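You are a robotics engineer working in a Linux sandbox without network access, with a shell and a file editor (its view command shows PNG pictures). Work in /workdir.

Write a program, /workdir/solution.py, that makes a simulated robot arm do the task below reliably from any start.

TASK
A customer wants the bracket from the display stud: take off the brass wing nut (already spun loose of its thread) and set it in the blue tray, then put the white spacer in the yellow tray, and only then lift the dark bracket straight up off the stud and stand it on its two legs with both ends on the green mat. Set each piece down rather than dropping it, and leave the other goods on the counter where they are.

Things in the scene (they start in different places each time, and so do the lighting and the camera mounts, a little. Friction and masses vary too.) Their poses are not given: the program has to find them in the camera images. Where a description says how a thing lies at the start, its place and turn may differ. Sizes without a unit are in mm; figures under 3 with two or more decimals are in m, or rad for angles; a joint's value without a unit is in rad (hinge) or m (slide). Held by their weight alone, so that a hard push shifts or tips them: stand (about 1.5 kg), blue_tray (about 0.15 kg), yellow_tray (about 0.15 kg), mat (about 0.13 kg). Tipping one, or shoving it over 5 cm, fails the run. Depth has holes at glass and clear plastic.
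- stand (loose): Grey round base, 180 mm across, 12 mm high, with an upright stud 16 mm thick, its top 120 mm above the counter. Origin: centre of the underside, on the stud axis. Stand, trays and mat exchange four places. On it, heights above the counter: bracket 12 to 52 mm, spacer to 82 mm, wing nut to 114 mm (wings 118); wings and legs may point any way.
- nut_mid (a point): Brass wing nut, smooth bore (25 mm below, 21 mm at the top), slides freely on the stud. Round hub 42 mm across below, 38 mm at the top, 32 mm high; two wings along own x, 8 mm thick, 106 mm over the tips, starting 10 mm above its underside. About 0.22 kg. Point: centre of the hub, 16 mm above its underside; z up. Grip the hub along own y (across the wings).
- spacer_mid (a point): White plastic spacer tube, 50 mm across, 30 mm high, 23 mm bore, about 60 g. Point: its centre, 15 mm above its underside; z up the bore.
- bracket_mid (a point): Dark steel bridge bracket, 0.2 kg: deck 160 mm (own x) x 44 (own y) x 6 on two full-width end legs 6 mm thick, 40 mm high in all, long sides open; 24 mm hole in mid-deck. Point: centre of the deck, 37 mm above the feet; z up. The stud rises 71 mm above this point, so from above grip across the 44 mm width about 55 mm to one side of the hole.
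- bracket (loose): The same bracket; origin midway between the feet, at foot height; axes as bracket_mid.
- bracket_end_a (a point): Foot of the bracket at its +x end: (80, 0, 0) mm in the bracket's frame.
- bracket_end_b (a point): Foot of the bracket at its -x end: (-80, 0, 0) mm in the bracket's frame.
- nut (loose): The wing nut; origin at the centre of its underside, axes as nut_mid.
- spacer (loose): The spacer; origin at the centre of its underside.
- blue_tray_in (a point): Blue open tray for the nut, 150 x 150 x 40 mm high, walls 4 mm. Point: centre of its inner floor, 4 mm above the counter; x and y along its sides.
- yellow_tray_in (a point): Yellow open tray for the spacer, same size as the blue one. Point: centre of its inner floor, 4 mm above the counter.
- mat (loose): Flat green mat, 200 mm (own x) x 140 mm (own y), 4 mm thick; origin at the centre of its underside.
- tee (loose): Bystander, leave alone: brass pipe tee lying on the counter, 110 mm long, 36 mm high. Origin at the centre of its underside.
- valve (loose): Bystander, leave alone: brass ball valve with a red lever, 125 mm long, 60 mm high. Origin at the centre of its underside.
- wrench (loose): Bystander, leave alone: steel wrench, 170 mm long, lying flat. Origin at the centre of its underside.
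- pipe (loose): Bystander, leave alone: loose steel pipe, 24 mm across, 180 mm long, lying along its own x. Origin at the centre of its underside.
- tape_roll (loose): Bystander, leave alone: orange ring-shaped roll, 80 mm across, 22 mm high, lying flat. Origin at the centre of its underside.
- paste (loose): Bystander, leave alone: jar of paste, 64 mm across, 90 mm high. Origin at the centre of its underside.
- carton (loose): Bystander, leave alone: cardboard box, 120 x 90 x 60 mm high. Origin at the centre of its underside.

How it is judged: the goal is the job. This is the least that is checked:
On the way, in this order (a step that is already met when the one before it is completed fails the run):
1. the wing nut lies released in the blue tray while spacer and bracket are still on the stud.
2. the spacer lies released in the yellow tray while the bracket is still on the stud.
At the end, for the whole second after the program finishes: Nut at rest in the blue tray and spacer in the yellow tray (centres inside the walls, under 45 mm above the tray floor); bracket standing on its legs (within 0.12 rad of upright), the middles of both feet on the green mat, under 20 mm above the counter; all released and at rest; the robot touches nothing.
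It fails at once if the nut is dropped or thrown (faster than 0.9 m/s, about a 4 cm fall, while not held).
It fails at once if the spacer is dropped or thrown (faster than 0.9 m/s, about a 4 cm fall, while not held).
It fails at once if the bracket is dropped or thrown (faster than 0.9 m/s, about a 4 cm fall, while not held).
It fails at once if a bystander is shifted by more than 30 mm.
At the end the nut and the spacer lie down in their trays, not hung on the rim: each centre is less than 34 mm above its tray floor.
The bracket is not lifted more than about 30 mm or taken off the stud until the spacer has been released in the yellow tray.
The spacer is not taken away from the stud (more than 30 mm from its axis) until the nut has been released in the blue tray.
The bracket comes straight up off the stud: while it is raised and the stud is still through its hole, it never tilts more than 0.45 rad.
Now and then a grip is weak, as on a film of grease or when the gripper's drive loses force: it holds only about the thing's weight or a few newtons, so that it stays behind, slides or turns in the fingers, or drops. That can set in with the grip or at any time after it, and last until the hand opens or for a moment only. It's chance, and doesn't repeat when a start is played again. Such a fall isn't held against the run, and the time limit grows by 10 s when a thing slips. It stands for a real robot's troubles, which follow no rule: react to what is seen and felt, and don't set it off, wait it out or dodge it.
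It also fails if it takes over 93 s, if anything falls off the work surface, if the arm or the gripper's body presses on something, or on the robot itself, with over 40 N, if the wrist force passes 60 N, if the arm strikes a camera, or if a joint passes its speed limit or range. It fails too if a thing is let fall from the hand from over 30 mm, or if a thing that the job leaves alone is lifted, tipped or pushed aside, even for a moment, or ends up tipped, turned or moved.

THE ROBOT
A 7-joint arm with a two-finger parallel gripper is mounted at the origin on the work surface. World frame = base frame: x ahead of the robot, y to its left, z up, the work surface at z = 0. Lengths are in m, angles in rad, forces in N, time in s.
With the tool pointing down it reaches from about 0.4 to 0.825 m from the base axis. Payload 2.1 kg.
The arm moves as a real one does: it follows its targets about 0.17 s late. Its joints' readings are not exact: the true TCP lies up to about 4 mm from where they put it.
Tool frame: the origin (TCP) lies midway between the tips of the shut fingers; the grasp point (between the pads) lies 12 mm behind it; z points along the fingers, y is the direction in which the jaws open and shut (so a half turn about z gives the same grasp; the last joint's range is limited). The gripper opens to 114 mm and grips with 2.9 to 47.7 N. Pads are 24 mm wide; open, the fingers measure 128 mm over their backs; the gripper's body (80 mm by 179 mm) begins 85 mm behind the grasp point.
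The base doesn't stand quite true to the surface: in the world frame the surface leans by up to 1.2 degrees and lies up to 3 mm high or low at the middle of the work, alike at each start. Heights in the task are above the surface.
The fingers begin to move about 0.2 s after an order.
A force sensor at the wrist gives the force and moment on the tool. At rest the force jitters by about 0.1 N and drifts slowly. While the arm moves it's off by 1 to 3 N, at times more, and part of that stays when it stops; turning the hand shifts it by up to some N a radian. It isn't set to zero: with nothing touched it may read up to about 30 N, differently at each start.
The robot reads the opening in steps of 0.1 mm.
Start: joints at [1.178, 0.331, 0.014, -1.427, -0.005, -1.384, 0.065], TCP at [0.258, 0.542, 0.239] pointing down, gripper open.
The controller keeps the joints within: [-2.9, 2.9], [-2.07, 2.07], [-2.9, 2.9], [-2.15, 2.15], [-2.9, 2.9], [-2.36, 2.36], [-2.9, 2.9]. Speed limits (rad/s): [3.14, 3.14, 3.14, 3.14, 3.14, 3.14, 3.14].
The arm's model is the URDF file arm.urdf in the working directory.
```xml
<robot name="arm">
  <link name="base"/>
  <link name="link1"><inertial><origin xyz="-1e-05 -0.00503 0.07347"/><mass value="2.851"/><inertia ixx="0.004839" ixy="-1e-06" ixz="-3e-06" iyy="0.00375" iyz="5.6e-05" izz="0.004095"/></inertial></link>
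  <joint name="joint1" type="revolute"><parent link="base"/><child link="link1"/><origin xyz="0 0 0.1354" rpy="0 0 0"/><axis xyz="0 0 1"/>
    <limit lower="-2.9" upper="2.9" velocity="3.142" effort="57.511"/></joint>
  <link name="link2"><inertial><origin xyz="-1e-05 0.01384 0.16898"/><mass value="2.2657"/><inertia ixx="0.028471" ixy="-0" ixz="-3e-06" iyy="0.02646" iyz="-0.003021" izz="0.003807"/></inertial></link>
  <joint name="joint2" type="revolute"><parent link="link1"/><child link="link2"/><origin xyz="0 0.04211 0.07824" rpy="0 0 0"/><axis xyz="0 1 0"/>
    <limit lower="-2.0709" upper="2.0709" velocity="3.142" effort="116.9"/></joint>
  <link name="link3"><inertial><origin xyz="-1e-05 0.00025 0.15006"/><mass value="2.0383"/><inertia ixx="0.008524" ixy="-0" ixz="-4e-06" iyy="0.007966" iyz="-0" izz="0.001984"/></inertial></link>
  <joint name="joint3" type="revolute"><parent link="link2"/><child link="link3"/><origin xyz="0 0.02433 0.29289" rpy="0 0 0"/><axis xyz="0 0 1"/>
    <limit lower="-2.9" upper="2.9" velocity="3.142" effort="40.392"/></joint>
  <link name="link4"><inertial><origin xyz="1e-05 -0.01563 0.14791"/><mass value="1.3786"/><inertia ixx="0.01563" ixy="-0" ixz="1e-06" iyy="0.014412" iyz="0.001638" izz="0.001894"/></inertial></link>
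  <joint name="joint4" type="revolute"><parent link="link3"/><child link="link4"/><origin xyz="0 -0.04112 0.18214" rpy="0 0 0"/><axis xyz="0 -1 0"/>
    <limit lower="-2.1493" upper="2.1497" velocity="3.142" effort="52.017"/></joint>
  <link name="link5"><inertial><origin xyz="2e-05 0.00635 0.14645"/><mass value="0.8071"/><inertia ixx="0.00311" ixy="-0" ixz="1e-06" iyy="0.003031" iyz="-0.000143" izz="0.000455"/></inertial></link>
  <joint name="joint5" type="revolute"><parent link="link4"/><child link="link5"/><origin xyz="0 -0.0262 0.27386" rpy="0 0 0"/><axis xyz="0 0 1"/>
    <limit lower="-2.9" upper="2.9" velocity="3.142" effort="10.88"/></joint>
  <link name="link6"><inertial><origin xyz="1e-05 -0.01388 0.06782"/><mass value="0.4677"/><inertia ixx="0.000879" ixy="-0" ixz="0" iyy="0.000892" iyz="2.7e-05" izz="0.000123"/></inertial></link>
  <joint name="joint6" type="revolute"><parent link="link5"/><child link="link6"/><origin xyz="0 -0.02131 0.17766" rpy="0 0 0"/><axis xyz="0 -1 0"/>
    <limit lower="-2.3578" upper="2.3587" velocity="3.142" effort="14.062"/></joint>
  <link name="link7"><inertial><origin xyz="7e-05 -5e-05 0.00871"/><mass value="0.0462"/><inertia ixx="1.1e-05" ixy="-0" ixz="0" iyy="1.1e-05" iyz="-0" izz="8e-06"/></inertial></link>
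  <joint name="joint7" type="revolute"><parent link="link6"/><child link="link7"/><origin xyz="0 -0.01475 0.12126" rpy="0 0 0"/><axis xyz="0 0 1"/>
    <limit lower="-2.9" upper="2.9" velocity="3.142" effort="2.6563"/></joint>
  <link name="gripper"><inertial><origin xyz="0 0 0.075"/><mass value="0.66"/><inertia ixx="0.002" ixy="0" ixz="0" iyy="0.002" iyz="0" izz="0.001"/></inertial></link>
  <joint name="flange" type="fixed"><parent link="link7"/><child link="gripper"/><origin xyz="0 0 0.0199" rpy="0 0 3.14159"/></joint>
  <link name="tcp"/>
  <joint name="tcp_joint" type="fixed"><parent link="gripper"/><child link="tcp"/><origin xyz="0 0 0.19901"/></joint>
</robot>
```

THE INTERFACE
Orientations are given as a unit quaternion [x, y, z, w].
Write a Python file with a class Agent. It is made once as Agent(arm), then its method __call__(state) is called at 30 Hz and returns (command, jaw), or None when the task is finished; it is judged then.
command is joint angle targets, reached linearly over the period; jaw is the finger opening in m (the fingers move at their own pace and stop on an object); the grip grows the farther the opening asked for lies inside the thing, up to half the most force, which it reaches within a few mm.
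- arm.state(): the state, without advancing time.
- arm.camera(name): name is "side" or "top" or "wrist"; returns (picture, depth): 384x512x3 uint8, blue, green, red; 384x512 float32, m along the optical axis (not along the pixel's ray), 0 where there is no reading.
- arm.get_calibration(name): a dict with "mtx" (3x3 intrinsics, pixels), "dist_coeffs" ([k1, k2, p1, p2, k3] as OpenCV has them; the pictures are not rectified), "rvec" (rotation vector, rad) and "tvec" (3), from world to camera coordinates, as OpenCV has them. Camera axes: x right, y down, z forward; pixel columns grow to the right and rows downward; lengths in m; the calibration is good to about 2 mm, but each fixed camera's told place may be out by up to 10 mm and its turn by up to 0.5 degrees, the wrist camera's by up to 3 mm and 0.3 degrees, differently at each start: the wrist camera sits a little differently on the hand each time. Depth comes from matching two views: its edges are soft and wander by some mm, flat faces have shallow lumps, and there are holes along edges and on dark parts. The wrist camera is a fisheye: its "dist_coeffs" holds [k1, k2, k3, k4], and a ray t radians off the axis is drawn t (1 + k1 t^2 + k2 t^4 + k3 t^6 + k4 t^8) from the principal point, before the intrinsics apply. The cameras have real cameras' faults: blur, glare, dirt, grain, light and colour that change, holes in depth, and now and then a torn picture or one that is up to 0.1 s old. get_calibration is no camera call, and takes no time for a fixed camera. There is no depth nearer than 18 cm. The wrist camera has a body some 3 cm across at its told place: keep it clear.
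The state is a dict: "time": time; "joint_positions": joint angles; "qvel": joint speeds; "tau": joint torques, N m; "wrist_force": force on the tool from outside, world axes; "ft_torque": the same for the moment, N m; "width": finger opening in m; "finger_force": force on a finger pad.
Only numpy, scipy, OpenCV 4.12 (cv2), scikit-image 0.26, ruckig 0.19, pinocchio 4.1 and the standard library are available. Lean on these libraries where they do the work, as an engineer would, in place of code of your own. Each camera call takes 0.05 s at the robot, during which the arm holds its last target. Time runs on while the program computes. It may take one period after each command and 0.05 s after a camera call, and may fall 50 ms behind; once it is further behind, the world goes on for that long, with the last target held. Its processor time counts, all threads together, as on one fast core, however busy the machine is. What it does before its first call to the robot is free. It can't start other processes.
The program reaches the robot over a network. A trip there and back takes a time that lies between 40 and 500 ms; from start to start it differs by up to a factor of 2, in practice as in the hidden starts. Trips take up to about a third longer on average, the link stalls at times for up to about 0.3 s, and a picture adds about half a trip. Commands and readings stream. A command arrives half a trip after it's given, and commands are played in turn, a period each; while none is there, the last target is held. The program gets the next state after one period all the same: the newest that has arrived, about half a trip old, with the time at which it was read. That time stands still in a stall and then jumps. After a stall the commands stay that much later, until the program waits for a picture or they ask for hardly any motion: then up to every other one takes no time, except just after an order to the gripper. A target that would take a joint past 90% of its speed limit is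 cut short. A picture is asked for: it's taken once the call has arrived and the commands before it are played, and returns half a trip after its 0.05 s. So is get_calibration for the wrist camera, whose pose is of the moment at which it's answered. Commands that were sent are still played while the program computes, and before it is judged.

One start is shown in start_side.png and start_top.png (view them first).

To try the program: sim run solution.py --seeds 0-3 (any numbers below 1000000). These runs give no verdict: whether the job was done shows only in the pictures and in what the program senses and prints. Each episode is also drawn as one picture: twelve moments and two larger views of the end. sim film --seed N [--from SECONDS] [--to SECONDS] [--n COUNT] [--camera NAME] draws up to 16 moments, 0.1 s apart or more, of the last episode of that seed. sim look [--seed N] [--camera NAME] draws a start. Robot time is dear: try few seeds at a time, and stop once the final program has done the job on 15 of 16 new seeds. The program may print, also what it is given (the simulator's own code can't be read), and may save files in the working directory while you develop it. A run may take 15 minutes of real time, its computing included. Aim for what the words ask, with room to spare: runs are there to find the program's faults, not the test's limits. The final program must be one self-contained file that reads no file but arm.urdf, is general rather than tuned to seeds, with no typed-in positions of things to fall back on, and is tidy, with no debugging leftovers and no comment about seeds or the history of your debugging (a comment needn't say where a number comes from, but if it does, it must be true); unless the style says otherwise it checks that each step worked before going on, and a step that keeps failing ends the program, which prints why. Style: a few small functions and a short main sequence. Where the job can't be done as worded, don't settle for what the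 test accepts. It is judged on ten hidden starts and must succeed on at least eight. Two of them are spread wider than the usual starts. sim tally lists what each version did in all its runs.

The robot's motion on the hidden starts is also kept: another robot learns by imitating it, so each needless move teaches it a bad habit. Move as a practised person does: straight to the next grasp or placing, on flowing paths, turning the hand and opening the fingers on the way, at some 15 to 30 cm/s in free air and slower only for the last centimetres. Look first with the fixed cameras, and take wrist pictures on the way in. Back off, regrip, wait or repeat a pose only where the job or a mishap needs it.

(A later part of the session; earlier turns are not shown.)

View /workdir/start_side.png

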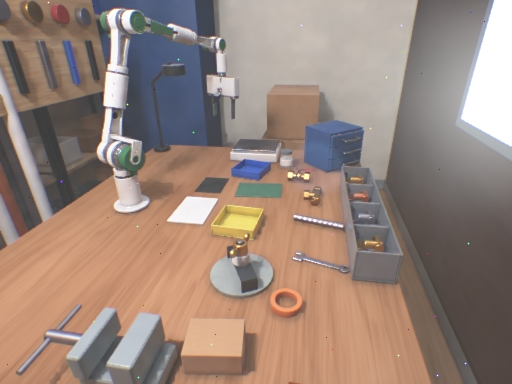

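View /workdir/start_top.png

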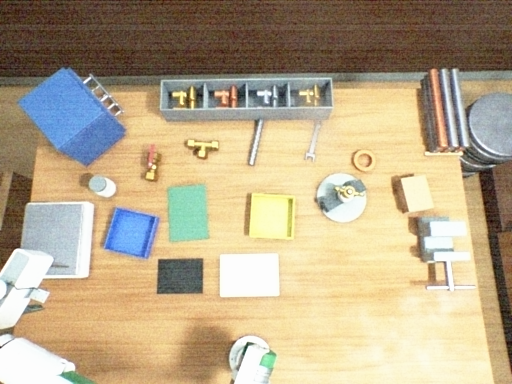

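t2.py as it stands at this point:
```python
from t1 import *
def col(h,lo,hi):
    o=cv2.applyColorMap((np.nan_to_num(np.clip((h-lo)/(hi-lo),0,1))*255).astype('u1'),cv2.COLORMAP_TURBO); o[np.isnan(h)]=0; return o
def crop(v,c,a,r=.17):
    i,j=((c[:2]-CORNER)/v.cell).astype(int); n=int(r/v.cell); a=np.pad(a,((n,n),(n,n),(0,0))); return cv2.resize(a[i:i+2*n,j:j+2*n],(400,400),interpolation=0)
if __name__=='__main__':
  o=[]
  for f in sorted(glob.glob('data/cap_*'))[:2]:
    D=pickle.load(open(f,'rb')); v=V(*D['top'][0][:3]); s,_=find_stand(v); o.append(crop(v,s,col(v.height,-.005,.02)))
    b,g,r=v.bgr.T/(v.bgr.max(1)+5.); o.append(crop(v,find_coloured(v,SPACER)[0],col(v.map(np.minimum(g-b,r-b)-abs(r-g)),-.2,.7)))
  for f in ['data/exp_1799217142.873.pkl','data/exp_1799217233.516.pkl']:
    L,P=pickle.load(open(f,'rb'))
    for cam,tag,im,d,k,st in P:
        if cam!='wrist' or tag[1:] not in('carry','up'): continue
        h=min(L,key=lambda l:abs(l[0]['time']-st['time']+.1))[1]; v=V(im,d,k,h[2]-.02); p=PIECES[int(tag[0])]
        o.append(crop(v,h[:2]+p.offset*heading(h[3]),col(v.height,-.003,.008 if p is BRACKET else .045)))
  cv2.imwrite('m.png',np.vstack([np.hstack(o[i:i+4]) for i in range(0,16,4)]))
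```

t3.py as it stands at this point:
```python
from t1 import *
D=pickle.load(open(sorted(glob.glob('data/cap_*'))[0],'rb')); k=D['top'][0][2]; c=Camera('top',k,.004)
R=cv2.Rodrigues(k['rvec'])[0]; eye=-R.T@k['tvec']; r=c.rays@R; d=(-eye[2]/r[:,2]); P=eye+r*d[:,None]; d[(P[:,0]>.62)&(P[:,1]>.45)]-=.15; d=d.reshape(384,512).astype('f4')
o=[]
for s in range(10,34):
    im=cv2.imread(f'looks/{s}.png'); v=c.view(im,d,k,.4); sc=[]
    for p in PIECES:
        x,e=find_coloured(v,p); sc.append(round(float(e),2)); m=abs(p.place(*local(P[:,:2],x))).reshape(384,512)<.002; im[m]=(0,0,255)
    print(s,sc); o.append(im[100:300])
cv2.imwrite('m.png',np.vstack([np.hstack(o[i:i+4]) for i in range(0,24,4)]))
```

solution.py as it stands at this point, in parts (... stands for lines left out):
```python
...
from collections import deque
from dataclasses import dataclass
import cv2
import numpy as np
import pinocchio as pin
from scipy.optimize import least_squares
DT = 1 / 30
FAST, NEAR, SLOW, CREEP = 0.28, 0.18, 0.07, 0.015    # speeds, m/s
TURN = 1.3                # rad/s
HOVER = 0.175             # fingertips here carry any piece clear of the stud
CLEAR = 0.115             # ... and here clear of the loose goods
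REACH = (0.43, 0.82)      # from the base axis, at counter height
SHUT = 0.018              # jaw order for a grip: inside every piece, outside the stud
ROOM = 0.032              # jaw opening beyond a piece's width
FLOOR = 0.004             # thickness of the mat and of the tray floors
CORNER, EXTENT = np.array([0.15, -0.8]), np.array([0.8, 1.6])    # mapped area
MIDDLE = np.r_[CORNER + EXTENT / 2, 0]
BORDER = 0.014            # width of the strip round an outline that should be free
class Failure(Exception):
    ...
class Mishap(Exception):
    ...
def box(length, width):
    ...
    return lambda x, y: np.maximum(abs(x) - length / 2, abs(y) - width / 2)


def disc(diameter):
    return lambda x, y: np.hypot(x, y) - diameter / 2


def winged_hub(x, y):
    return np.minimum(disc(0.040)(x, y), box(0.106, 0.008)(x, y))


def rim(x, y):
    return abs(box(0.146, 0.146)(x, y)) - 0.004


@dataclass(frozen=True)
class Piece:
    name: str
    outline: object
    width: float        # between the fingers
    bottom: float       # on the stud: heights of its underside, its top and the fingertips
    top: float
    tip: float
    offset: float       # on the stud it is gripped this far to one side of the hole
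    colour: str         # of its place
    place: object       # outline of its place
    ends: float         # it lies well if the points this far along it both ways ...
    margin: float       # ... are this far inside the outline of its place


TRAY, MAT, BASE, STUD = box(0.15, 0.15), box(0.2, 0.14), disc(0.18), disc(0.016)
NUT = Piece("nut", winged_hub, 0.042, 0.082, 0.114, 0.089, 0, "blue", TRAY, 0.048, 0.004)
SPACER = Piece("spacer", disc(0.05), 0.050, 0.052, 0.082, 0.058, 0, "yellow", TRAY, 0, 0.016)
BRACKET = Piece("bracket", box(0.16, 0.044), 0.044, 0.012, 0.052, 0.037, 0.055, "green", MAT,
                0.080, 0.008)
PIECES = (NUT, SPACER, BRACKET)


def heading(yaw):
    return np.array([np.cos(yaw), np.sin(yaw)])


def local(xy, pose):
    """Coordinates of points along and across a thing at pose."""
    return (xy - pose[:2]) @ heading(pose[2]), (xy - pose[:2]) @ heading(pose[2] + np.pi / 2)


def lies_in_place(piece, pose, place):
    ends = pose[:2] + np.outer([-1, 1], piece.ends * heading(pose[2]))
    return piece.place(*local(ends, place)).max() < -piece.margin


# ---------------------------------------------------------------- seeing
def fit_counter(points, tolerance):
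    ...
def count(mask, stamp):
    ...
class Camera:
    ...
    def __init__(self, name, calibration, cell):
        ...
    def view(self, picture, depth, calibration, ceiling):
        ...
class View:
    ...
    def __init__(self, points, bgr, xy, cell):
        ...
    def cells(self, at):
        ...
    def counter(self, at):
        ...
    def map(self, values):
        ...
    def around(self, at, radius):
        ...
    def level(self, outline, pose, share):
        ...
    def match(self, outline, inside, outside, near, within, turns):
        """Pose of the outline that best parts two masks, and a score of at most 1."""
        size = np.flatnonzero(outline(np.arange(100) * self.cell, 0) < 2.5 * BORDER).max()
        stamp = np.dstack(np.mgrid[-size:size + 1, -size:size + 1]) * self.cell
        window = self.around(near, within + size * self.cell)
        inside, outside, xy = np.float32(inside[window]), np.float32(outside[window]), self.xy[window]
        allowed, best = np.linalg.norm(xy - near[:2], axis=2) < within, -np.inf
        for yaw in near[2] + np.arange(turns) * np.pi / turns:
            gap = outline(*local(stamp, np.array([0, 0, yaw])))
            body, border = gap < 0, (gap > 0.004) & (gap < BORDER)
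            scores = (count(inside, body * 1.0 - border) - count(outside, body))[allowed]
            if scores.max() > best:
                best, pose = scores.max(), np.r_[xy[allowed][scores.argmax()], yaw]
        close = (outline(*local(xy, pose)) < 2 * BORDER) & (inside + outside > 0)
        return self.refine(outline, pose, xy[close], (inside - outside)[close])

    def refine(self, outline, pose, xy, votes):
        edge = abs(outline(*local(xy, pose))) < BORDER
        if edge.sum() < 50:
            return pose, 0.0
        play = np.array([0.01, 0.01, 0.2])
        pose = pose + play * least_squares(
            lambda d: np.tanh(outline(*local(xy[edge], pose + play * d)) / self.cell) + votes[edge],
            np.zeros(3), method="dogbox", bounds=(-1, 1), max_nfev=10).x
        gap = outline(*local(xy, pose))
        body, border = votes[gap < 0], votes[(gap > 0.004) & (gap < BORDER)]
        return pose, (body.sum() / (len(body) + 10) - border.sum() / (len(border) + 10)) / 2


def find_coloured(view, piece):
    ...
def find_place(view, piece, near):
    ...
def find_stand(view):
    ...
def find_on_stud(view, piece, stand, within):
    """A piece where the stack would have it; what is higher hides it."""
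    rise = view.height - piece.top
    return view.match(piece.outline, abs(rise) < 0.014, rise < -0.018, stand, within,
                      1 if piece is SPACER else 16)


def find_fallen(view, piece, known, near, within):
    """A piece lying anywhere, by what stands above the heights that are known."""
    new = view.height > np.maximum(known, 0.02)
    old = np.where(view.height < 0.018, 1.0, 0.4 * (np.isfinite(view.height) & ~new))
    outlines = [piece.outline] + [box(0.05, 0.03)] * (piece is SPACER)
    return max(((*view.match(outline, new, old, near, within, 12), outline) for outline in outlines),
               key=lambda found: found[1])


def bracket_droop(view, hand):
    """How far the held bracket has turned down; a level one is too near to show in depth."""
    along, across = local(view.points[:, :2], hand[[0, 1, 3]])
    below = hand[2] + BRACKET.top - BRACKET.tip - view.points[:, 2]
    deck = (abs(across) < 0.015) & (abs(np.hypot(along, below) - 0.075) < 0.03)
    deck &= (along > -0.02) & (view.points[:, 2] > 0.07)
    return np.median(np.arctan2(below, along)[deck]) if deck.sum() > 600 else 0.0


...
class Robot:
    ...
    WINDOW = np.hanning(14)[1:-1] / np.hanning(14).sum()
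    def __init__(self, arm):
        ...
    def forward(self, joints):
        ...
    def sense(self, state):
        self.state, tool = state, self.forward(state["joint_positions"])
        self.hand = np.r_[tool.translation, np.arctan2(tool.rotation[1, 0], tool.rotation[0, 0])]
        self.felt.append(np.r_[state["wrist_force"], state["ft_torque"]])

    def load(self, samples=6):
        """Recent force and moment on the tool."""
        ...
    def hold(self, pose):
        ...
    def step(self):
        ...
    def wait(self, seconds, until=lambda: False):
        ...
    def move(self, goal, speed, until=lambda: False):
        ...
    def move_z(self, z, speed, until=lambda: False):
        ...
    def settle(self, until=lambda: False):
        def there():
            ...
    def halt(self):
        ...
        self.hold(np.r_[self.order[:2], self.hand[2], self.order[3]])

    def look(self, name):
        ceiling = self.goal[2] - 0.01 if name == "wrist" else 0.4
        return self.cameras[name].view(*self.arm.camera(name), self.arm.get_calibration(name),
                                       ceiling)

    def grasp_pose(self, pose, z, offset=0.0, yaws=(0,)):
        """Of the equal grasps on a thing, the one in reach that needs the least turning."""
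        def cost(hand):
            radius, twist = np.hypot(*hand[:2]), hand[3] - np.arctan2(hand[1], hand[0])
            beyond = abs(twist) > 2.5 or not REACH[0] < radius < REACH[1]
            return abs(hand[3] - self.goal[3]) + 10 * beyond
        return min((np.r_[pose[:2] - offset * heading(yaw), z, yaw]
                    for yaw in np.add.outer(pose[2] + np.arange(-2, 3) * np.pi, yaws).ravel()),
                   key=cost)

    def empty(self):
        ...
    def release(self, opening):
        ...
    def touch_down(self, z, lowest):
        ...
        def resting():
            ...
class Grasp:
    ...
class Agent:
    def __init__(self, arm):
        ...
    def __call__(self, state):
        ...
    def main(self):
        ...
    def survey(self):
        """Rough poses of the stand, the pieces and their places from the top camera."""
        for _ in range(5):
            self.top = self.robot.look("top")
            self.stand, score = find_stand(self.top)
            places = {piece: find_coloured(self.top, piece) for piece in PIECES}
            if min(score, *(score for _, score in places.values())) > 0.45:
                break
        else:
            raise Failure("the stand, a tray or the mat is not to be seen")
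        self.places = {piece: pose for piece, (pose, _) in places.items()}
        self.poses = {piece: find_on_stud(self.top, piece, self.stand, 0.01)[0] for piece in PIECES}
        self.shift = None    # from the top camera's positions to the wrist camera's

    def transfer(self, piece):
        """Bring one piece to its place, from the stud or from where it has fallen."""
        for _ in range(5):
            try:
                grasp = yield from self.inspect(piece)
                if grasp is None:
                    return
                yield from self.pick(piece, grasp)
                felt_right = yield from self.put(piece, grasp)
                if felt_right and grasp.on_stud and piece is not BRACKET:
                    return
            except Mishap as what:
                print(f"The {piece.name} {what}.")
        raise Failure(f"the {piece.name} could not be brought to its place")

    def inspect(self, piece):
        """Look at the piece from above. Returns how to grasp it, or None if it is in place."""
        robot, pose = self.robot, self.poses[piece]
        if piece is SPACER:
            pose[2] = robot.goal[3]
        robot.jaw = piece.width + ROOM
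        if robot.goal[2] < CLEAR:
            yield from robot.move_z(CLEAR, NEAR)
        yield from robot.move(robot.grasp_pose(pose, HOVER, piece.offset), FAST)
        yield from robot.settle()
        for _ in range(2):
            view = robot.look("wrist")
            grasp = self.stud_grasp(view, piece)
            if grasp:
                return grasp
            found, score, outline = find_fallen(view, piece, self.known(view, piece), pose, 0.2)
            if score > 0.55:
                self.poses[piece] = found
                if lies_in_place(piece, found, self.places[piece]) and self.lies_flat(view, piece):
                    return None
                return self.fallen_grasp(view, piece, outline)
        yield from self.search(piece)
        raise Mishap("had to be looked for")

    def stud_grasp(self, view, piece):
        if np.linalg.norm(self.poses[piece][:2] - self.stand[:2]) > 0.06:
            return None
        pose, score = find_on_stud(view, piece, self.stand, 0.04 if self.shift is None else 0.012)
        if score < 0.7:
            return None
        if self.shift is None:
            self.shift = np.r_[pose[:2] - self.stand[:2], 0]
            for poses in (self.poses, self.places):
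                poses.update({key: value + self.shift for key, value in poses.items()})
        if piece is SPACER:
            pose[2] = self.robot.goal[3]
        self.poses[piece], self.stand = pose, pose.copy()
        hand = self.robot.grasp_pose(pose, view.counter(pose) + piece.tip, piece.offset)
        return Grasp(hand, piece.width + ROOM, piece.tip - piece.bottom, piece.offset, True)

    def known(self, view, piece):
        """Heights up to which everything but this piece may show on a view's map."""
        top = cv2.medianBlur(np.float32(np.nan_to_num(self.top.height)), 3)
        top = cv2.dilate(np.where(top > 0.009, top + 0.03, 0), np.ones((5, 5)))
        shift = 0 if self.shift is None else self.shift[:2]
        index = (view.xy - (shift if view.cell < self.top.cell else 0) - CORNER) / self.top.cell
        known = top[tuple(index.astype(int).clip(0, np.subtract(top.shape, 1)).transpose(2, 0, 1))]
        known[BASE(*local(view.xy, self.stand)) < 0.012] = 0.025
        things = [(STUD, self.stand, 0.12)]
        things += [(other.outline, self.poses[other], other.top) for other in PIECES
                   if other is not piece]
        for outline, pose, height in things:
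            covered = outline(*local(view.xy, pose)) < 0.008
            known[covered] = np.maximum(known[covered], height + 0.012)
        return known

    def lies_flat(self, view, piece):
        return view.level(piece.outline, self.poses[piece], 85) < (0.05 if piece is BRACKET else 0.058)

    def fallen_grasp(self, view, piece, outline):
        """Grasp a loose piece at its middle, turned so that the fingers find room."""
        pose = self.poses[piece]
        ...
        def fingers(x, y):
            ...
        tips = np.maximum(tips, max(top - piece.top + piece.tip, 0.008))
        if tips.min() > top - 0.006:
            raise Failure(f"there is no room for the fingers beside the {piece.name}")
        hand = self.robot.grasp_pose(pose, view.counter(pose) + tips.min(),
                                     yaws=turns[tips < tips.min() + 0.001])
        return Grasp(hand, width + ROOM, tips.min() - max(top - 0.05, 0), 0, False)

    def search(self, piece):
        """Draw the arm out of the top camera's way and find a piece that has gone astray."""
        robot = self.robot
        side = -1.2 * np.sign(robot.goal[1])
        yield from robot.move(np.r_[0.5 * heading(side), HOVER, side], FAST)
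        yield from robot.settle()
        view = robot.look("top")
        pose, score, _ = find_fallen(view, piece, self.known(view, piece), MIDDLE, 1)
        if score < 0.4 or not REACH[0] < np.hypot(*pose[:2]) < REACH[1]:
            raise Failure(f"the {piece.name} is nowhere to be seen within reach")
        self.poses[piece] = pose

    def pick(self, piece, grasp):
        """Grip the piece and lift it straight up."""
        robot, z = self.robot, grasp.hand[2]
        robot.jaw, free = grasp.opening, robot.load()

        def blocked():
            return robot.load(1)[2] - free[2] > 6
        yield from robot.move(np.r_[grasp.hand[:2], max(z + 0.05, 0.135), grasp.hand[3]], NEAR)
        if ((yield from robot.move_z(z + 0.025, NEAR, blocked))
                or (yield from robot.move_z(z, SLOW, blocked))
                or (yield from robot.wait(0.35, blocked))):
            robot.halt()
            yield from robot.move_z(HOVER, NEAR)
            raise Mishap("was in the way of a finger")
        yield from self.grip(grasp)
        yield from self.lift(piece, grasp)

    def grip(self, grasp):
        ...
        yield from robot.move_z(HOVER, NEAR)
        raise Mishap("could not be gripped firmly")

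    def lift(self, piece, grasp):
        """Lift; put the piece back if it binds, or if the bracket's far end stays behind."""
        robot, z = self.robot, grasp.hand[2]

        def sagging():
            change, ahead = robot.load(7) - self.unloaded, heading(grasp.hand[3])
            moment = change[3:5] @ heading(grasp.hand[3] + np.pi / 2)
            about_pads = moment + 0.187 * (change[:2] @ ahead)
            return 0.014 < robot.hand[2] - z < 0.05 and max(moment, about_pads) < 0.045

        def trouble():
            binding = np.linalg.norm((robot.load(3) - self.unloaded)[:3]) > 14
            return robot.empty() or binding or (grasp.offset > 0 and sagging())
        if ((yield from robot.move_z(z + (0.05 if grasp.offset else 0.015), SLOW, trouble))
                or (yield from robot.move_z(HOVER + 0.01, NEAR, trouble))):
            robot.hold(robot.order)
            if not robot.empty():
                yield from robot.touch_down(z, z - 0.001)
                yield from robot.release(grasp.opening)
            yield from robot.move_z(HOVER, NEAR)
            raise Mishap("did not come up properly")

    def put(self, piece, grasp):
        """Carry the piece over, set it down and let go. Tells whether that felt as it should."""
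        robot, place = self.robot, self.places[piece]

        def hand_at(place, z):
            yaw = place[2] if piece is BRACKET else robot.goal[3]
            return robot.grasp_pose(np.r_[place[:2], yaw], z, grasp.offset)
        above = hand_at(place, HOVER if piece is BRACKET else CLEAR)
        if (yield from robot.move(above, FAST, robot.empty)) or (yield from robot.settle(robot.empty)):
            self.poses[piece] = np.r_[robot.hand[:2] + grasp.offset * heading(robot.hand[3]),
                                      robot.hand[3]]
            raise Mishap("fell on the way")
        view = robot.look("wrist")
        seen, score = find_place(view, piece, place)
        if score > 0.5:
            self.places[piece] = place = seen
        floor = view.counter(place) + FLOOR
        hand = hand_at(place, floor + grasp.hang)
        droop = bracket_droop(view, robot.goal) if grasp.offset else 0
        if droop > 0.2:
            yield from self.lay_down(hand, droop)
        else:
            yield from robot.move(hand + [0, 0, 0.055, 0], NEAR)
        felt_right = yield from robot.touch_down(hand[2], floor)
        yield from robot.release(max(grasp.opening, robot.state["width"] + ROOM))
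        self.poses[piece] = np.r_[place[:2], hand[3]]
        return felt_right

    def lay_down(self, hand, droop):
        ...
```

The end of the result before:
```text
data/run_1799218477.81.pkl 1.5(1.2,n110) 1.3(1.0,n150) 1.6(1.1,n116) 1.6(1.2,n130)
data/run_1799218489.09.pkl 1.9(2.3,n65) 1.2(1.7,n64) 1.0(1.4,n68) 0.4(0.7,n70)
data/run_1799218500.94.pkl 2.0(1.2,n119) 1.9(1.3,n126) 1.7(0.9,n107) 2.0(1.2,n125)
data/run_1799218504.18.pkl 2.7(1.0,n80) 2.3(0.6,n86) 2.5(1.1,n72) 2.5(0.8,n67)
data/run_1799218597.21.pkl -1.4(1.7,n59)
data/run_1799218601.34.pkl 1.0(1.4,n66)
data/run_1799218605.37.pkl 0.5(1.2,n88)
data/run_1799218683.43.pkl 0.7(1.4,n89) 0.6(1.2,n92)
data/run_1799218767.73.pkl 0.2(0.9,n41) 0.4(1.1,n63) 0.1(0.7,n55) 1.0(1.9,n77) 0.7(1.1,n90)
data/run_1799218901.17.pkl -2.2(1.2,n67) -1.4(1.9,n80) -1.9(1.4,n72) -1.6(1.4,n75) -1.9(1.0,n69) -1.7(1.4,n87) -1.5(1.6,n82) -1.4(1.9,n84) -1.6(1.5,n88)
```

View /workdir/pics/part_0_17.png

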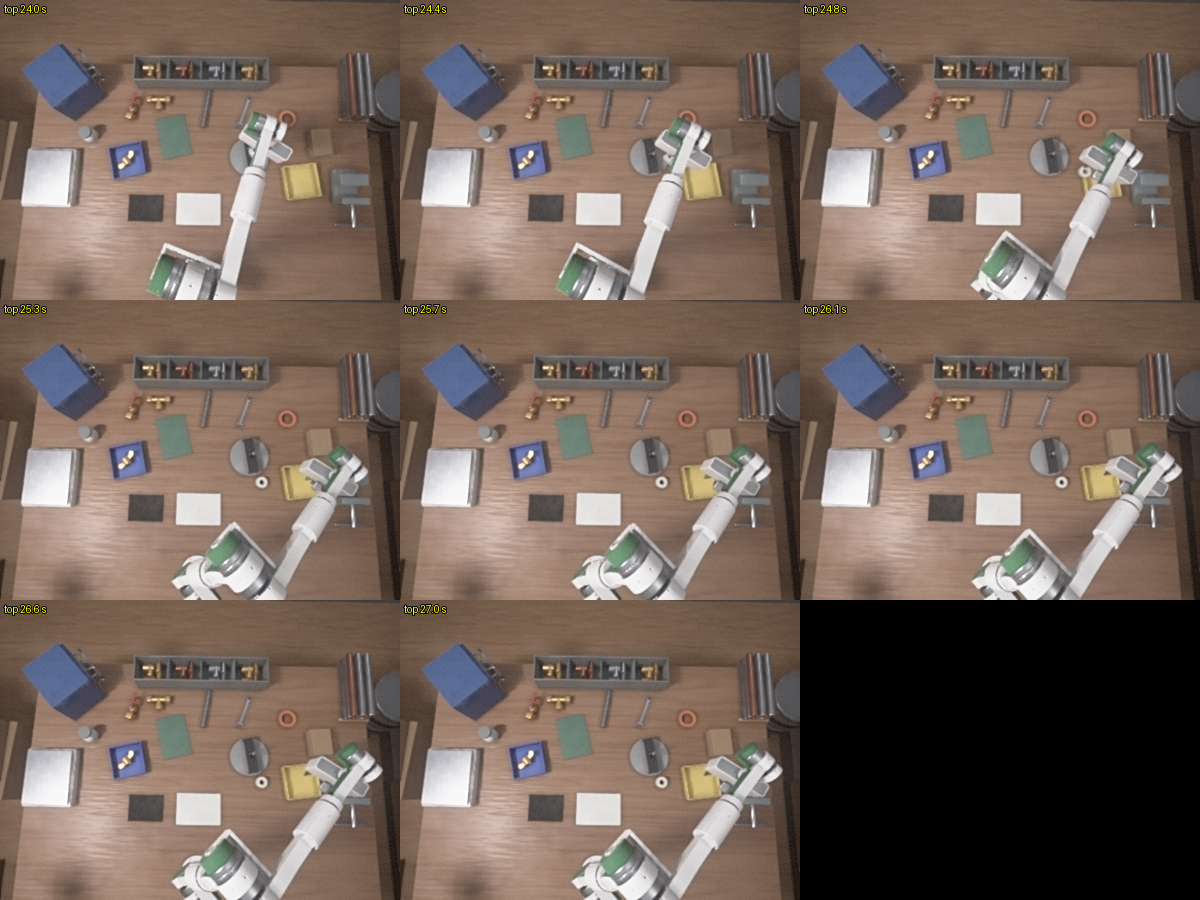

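```bash
cd /workdir; cat > t6.py <<'E'
from t2 import *
import solution as S, sys
class Fake:
    def __init__(s,L,P): s.L,s.P,s.i=L,P,0
    def state(s): return s.L[0][0]
    def camera(s,n): return s.P[s.i][2:4]
    def get_calibration(s,n): return s.P[s.i][4] if s.P[s.i][0]==n else next(p[4] for p in s.P if p[0]==n)
o=[]
for f in sys.argv[1:]:
    L,P=pickle.load(open(f,'rb')); arm=Fake(L,P); A=S.Agent(arm); A.survey()
    for i,(cam,tag,im,d,k,st) in enumerate(P):
        if cam!='wrist': continue
        l=[l for l in L if l[0]['time']<st['time']-.02][-1]; p=dict(zip('nsb',PIECES))[l[3][0]]; arm.i=i; A.robot.goal=l[1]; v=A.robot.look('wrist')
        if tag=='put':
            x,sc=find_place(v,p,A.places[p]); print('  place',p.name,x-A.places[p],round(sc,2)); A.places[p]=x; A.poses[p]=np.r_[x[:2],l[1][3]]; continue
        near=np.r_[l[1][:2]+.03*heading(l[1][3]),0]
        if np.linalg.norm(near[:2]-A.stand[:2])<.1:
            A.poses[p][:2]=A.stand[:2]
            if A.stud_grasp(v,p): continue
        kn=A.known(v,p); t=time.process_time(); x,sc,ol=find_fallen(v,p,kn,near,.2); A.poses[p]=x; t=time.process_time()-t
        try: g=A.fallen_grasp(v,p,ol)
        except Exception as e: g=e
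        print(len(o),f[-10:],round(st['time'],1),p.name,x,round(sc,2),ol is p.outline,round(t,2),g)
        c=col(v.height,-.003,.07); c[kn>.02]=c[kn>.02]//2+60; c[abs(ol(*local(v.xy,x)))<.001]=255
        if isinstance(g,Grasp):
            a,b=local(v.xy,g.hand[[0,1,3]]); c[box(.024,.007)(a,abs(b)-g.opening/2-.0035)<0]=(255,0,255)
        o.append(crop(v,x,c,.11))
o+=[o[0]*0]*(-len(o)%5)
cv2.imwrite('m.png',np.vstack([np.hstack(o[i:i+5]) for i in range(0,len(o),5)]))
E
python3 t6.py data/run_1799218683.43.pkl data/run_1799218767.73.pkl data/run_1799218901.17.pkl
```

View /workdir/m.png

```text
0 683.43.pkl 9.2 nut [ 0.5078 -0.0327  0.0215] 0.74 True 0.23 there is no room for the fingers beside the nut
1 767.73.pkl 9.1 nut [ 0.5712 -0.0169  2.6341] 0.74 True 0.26 Grasp(hand=array([ 0.5712, -0.0169,  0.0177, -0.5075]), opening=0.07400000000000001, hang=np.float64(0.013046397319729536), offset=0, on_stud=False)
  place nut [-0.0002 -0.0034 -0.007 ] 0.81
2 767.73.pkl 18.3 spacer [0.3298 0.3287 0.2859] 0.62 False 0.34 Grasp(hand=array([0.3298, 0.3287, 0.0161, 0.2859]), opening=0.062, hang=np.float64(0.00856654209803012), offset=0, on_stud=False)
3 767.73.pkl 26.2 spacer [ 0.4012 -0.2992  1.5562] 0.6 False 0.34 Grasp(hand=array([ 0.4012, -0.2992,  0.0127, -1.5854]), opening=0.062, hang=np.float64(0.010590415570391616), offset=0, on_stud=False)
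4 901.17.pkl 7.7 nut [ 0.6074 -0.0076  2.7371] 0.86 True 0.23 Grasp(hand=array([ 0.6074, -0.0076,  0.0115, -0.4045]), opening=0.07400000000000001, hang=np.float64(0.008), offset=0, on_stud=False)
  place nut [ 0.004   0.0068 -0.005 ] 0.81
5 901.17.pkl 16.9 spacer [ 0.5178 -0.1768  2.1655] 0.54 False 0.4 Grasp(hand=array([ 0.5178, -0.1768,  0.0123, -0.9761]), opening=0.062, hang=np.float64(0.009493225919543697), offset=0, on_stud=False)
6 901.17.pkl 24.8 spacer [ 0.5898 -0.0595  0.3994] 0.87 False 0.34 Grasp(hand=array([ 0.5898, -0.0595,  0.0461,  0.3994]), opening=0.062, hang=np.float64(0.042406206506224745), offset=0, on_stud=False)
  place spacer [ 0.0024 -0.0037  0.0019] 0.82
7 901.17.pkl 32.6 bracket [ 0.753  -0.031   2.0944] 0.0 True 0.28 there is no room for the fingers beside the bracket
  place bracket [ 0.0065 -0.0024  0.0101] 0.97
8 901.17.pkl 51.7 bracket [0.5311 0.3796 0.0034] 0.93 True 0.25 Grasp(hand=array([0.5311, 0.3796, 0.0363, 0.0034]), opening=0.076, hang=np.float64(0.02995527861798252), offset=0, on_stud=False)
```

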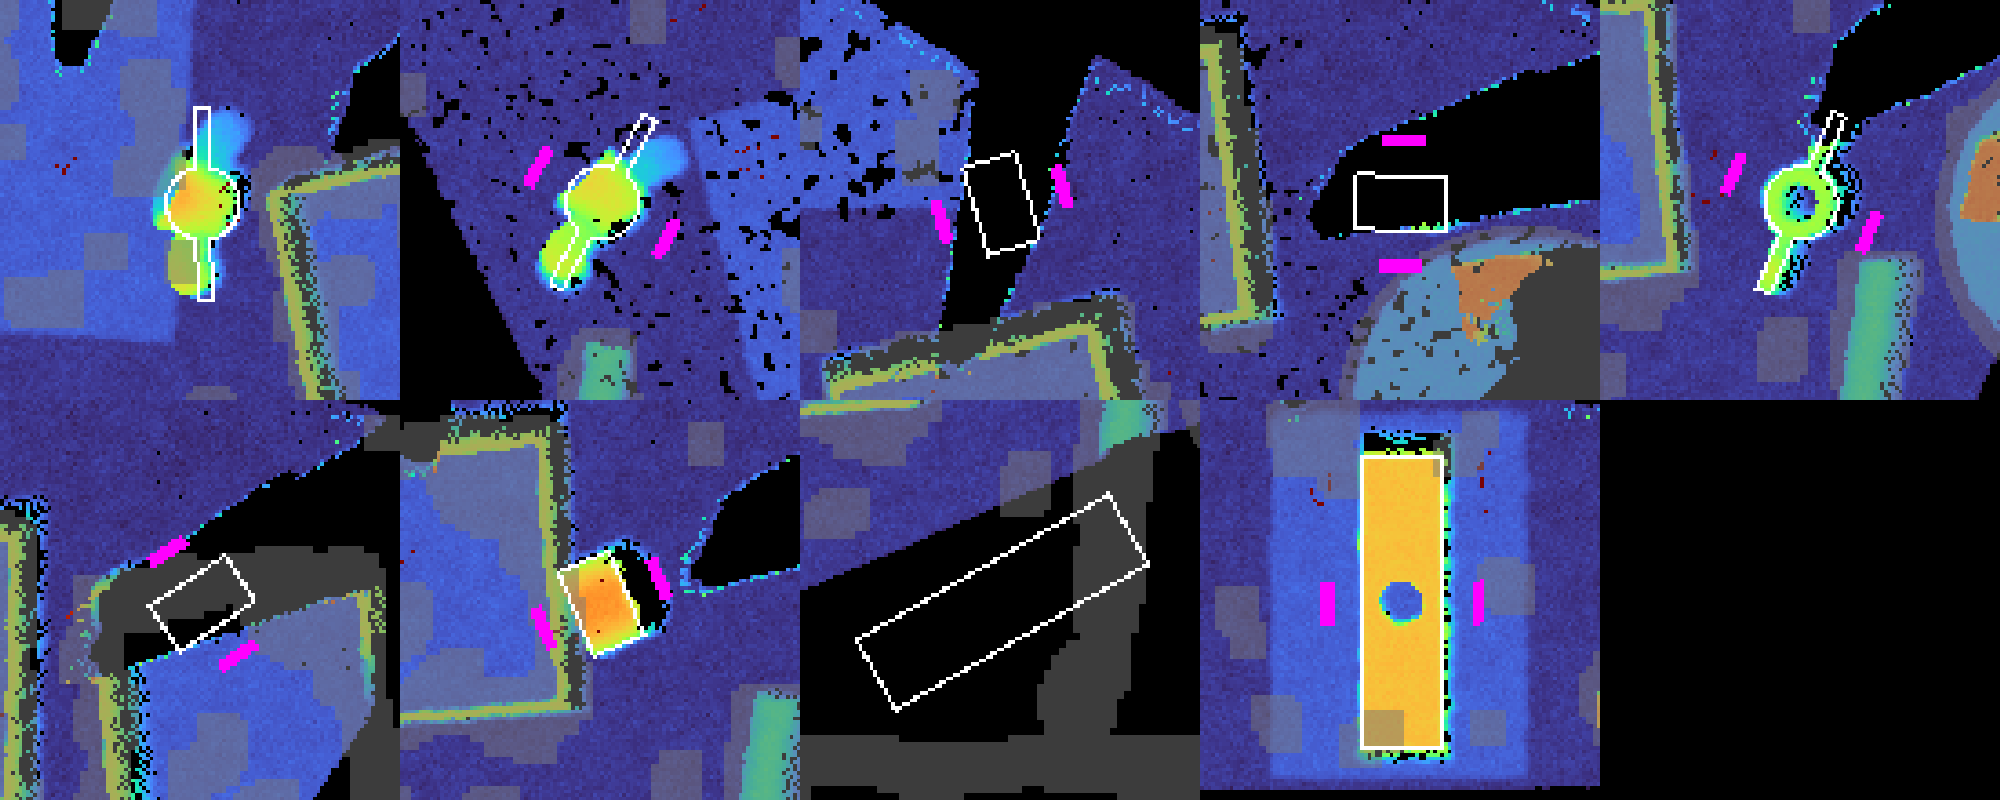

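```bash
cd /workdir; python3 - <<'E'
s=open('solution.py').read()
def rep(a,b):
    global s
    assert s.count(a)==1,(a,s.count(a)); s=s.replace(a,b)
def between(a,b,new):
    global s
    i=s.index(a); j=s.index(b,i); s=s[:i]+new+s[j:]
rep('''def winged_hub(x, y):
    return np.minimum(disc(0.040)(x, y), box(0.106, 0.008)(x, y))
''','''def winged(hub, wings):
    return lambda x, y: np.minimum(hub(x, y), box(0.106, wings)(x, y))
''')
rep('''NUT = Piece("nut", winged_hub, 0.042, 0.082, 0.114, 0.089, 0, "blue", TRAY, 0.048, 0.004)''','''NUT = Piece("nut", winged(disc(0.04), 0.008), 0.042, 0.082, 0.114, 0.089, 0, "blue", TRAY,
            0.048, 0.004)''')
rep('''PIECES = (NUT, SPACER, BRACKET)
''','''PIECES = (NUT, SPACER, BRACKET)
TOPPLED = {NUT: [(winged(box(0.04, 0.034), 0.022), 0.034)],    # outline and width on its side
           SPACER: [(box(0.05, 0.03), 0.03)], BRACKET: []}
''')
rep("return self.refine(outline, pose, xy[close], (inside - outside)[close])","return self.refine(outline, pose, xy[close], (inside - outside)[close], body.sum())")
rep("def refine(self, outline, pose, xy, votes):","def refine(self, outline, pose, xy, votes, area):")
rep("        return pose, (body.sum() / (len(body) + 10) - border.sum() / (len(border) + 10)) / 2",
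"        return pose, body.sum() / max(len(body), area / 2) * (1 - border.sum() / (len(border) + 1)) / 2")
between("def find_fallen","def bracket_droop",'''def find_fallen(view, piece, known, near, within):
    """Pose, score, outline and width of a piece lying anywhere, by what tops the known heights."""
    new = view.height > np.maximum(known, 0.014)
    old = np.where(view.height < 0.014, 1.0, 0.4 * (np.isfinite(view.height) & ~new))
    return max(((*view.match(outline, new, old, near, within, 12), outline, width)
                for outline, width in [(piece.outline, piece.width)] + TOPPLED[piece]),
               key=lambda found: found[1])


''')
rep('''        self.felt.append(np.r_[state["wrist_force"], state["ft_torque"]])
''','''        self.felt.append(np.r_[state["wrist_force"], state["ft_torque"]])
        if state["finger_force"] > 0.5:
            self.last_held = self.hand
''')
rep('''        for _ in range(5):
            try:
                grasp = yield from self.inspect(piece)''','''        for attempt in range(6):
            try:
                grasp = yield from self.inspect(piece, BRACKET.offset if attempt else piece.offset)''')
between("    def inspect","    def stud_grasp",'''    def inspect(self, piece, offset):
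        """Look at the piece from above. Returns how to grasp it, or None if it is in place."""
        robot, pose = self.robot, self.poses[piece]
        if piece is SPACER:
            pose[2] = robot.goal[3]
        robot.jaw = piece.width + ROOM
        if robot.goal[2] < CLEAR:
            yield from robot.move_z(CLEAR, NEAR)
        yield from robot.move(robot.grasp_pose(pose, HOVER, offset), FAST)
        yield from robot.settle()
        for _ in range(2):
            view = robot.look("wrist")
            grasp = self.stud_grasp(view, piece)
            if grasp:
                return grasp
            found, score, *shape = find_fallen(view, piece, self.known(view, piece), pose, 0.2)
            if score > 0.45:
                self.poses[piece] = found
                if lies_in_place(view, piece, found, self.places[piece]):
                    return None
                return self.fallen_grasp(view, piece, *shape)
        yield from self.search(piece)
        raise Mishap("had to be looked for")

''')
between("def lies_in_place","# -------",'''def lies_in_place(view, piece, pose, place):
    """Well inside its tray or mat, and not propped up on anything."""
    ends = pose[:2] + np.outer([-1, 1], piece.ends * heading(pose[2]))
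    return (piece.place(*local(ends, place)).max() < -piece.margin
            and view.level(piece.outline, pose, 85) < (0.05 if piece is BRACKET else 0.058))


''')
between("    def lies_flat","    def search",'''    def fallen_grasp(self, view, piece, outline, width):
        """Grasp a loose piece near its middle, where the fingers get down farthest."""
        middle = self.poses[piece]
        top = view.level(box(0.05, 0.03), middle, 70)
        deepest = max(top - piece.top + piece.tip, 0.008)

        def tip_height(option):
            pose, room = option
            sweep = box(0.028, room / 2 + 0.004)
            return max(deepest, *(
                view.level(lambda x, y: sweep(x, y - side * (width / 2 + room / 4 + 0.007)), pose, 92)
                + 0.004 for side in (-1, 1)))
        turns = np.arange(-4, 4) * np.pi / 8 if outline is SPACER.outline else (0, -0.3, 0.3)
        step = 0.035 if piece is BRACKET else 0.008
        options = [(middle + np.r_[slide * heading(middle[2]), turn], room) for room in (ROOM, 0.016)
                   for slide in (0, -step, step) for turn in sorted(turns, key=abs)]
        tips = np.array([tip_height(option) for option in options])
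        choice = np.argmax(tips < tips.min() + 0.003)
        (pose, room), tip = options[choice], tips[choice]
        if tip > top - 0.005:
            raise Failure(f"there is no room for the fingers beside the {piece.name}")
        hand = self.robot.grasp_pose(pose, view.counter(pose) + tip)
        offset = (middle[:2] - hand[:2]) @ heading(hand[3])
        return Grasp(hand, width + room, tip - max(top - 0.05, 0), offset, False)

''')
rep("pose, score, _ = find_fallen","pose, score, *_ = find_fallen")
rep("if score < 0.4 or not","if score < 0.25 or not")
rep('''        top = cv2.dilate(np.where(top > 0.009, top + 0.03, 0), np.ones((5, 5)))''','''        top = cv2.dilate(np.where(top > 0.01, 2 * top + 0.006, 0), np.ones((7, 7)))''')
rep('''        things = [(STUD, self.stand, 0.12)]
''','''        things = [(STUD, self.stand, 0.12)] + [(rim, self.places[p], 0.04) for p in (NUT, SPACER)]
''')
between("    def grasp_pose","    def empty",'''    def grasp_pose(self, pose, z, offset=0.0):
        """Of the equal grasps on a thing, the one in reach that needs the least turning."""
        def cost(hand):
            radius, twist = np.hypot(*hand[:2]), hand[3] - np.arctan2(hand[1], hand[0])
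            beyond = abs(twist) > 2.5 or not REACH[0] < radius < REACH[1]
            return abs(hand[3] - self.goal[3]) + 10 * beyond
        yaws = pose[2] % np.pi + np.arange(-2, 2) * np.pi
        return min((np.r_[pose[:2] - offset * heading(yaw), z, yaw] for yaw in yaws), key=cost)

''')
between("        def sagging","        if ((yield from robot.move_z(z + (0.05",'''        def sagging():
            change = robot.load(7) - self.unloaded
            weight, moment = -change[2], change[3:5] @ heading(grasp.hand[3] + np.pi / 2)
            return 0.014 < robot.hand[2] - z < 0.05 and moment < 0.045 and weight < 1.8

        def trouble():
            binding = np.linalg.norm((robot.load(3) - self.unloaded)[:3]) > 14
            return robot.empty() or binding or (lopsided and sagging())
''')
rep('''        robot, z = self.robot, grasp.hand[2]

        def sagging''','''        robot, z, lopsided = self.robot, grasp.hand[2], grasp.on_stud and piece is BRACKET
        robot.goal = np.r_[robot.hand[:2], robot.goal[2:]]    # stay where the grip has drawn the hand

        def sagging''')
rep("(0.05 if grasp.offset else 0.015)","(0.05 if lopsided else 0.015)")
rep('''            self.poses[piece] = np.r_[robot.hand[:2] + grasp.offset * heading(robot.hand[3]),
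                                      robot.hand[3]]
''','''            self.poses[piece] = np.r_[robot.last_held[:2], robot.goal[3]]
''')
rep("droop = bracket_droop(view, robot.goal) if grasp.offset else 0","droop = bracket_droop(view, robot.goal) if grasp.on_stud and piece is BRACKET else 0")
open('solution.py','w').write(s)
t=open('t6.py').read()
t=t.replace("x,sc,ol=find","x,sc,ol,wd=find").replace("grasp(v,p,ol)","grasp(v,p,ol,wd)").replace("l[0]['time']<st['time']-.02","l[0]['time']<st['time']-.08")
t=t.replace("if A.stud_grasp(v,p): continue","print('  stud',p.name,round(find_on_stud(v,p,A.stand,.04)[1],2))\n            if A.stud_grasp(v,p): continue")
t=t.replace("A.survey()","A.survey(); print('top',round(find_stand(A.top)[1],2),[round(float(find_coloured(A.top,p)[1]),2) for p in PIECES])")
t=t.replace("l=[l for l in L if l[0]['time']<st['time']-.08][-1]","l=[l for l in L if l[0]['time']<st['time']-.11][-2]")
open('t6.py','w').write(t)
E
python3 t6.py data/run_1799218683.43.pkl data/run_1799218767.73.pkl data/run_1799218901.17.pkl data/run_1799218[45]{77,89,00,04}*; python3 t3.py | awk '{printf "%s ", $3}'; python3 t6.py data/run_1799218683.43.pkl data/run_1799218767.73.pkl data/run_1799218901.17.pkl >/dev/null
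```

View /workdir/m.png

```text
top 0.66 [0.94, 0.87, 0.66]
  stud nut 0.99
0 683.43.pkl 9.2 nut [ 0.5085 -0.0344  2.9516] 0.75 True 0.43 Grasp(hand=array([ 0.5164, -0.0359,  0.0173, -0.49  ]), opening=0.07400000000000001, hang=np.float64(0.01532396285476792), offset=np.float64(-0.007642691913004881), on_stud=False)
top 0.68 [0.98, 0.79, 0.87]
  stud nut 0.99
1 767.73.pkl 9.1 nut [ 0.5719 -0.0155  2.4142] 0.72 True 0.41 Grasp(hand=array([ 0.5719, -0.0155,  0.0178, -0.7274]), opening=0.07400000000000001, hang=np.float64(0.013124783608360113), offset=np.float64(0.0), on_stud=False)
  place nut [-0.0002 -0.0034 -0.007 ] 0.64
2 767.73.pkl 18.3 nut [0.4853 0.3281 2.4218] 0.71 True 0.43 Grasp(hand=array([ 0.4853,  0.3281,  0.0253, -0.7198]), opening=0.07400000000000001, hang=np.float64(0.01751312176149257), offset=np.float64(0.0), on_stud=False)
  stud spacer 0.98
3 767.73.pkl 26.2 spacer [ 0.4012 -0.2932  1.5898] 0.05 False 0.3 Grasp(hand=array([ 0.4012, -0.2932,  0.0101, -1.8518]), opening=0.062, hang=np.float64(0.008), offset=np.float64(0.0), on_stud=False)
top 0.63 [0.99, 0.91, 0.76]
  stud nut 0.99
4 901.17.pkl 7.7 nut [ 0.6074 -0.0077  2.7413] 0.77 True 0.52 Grasp(hand=array([ 0.6074, -0.0077,  0.0115, -0.4003]), opening=0.07400000000000001, hang=np.float64(0.008), offset=np.float64(0.0), on_stud=False)
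  place nut [ 0.004   0.0068 -0.005 ] 0.63
5 901.17.pkl 16.9 nut [ 0.5592 -0.3466  2.7415] 0.69 True 0.47 Grasp(hand=array([ 0.5592, -0.3466,  0.0129, -0.4001]), opening=0.07400000000000001, hang=np.float64(0.011613332006699922), offset=np.float64(0.0), on_stud=False)
  stud spacer 1.0
6 901.17.pkl 24.8 spacer [ 0.5886 -0.0556  0.2692] 0.83 False 0.37 there is no room for the fingers beside the spacer
  place spacer [ 0.0024 -0.0037  0.0019] 0.65
7 901.17.pkl 32.6 spacer [ 0.5752 -0.1575  0.4385] 0.95 False 0.38 Grasp(hand=array([ 0.5752, -0.1575,  0.0315,  0.4385]), opening=0.062, hang=np.float64(0.026000000000000002), offset=np.float64(0.0), on_stud=False)
  stud bracket 0.98
  stud bracket 0.97
  place bracket [ 0.0065 -0.0024  0.0101] 0.97
8 901.17.pkl 51.7 bracket [0.5315 0.3795 0.0022] 0.86 True 0.3 Grasp(hand=array([0.5315, 0.3795, 0.0362, 0.0022]), opening=0.076, hang=np.float64(0.029882085452171747), offset=np.float64(0.0), on_stud=False)
top 0.6 [0.96, 0.85, 0.82]
  stud nut 0.99
  place nut [-0.0068  0.0052 -0.0141] 0.7
  stud spacer 1.0
  place spacer [ 0.004  -0.0025 -0.0099] 0.66
  stud bracket 0.98
  place bracket [-0.0074  0.0032 -0.0057] 0.66
9 477.81.pkl 30.7 bracket [ 0.4247 -0.2264  2.96  ] 0.88 True 0.29 Grasp(hand=array([ 0.4247, -0.2264,  0.0304, -0.1815]), opening=0.076, hang=np.float64(0.02969134667784088), offset=np.float64(0.0), on_stud=False)
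top 0.63 [0.91, 0.96, 0.69]
  stud nut 0.97
  place nut [ 0.0004  0.0034 -0.0247] 0.67
  stud spacer 1.0
  place spacer [0.0029 0.0018 0.0174] 0.68
  stud bracket 0.98
  place bracket [0.001  0.0066 0.0265] 0.64
10 489.09.pkl 35.3 bracket [0.5906 0.0519 2.9555] 0.86 True 0.29 Grasp(hand=array([ 0.5906,  0.0519,  0.0357, -0.1861]), opening=0.076, hang=np.float64(0.029665260986976527), offset=np.float64(0.0), on_stud=False)
0.95, 0.76, 0.93, 0.96, 0.69, 0.77, 0.93, 0.7, 0.99, 0.95, 0.9, 0.97, 0.96, 0.96, 0.84, 0.79, 0.63, 0.96, 0.92, 0.61, 0.67, 0.92, 0.93, 0.9, 
Traceback (most recent call last):
  File "/workdir/t6.py", line 10, in <module>
    L,P=pickle.load(open(f,'rb')); arm=Fake(L,P); A=S.Agent(arm); A.survey(); print('top',round(find_stand(A.top)[1],2),[round(float(find_coloured(A.top,p)[1]),2) for p in PIECES])
                                                                  ~~~~~~~~^^
  File "/workdir/solution.py", line 422, in survey
    raise Failure("the stand, a tray or the mat is not to be seen")
solution.Failure: the stand, a tray or the mat is not to be seen
```

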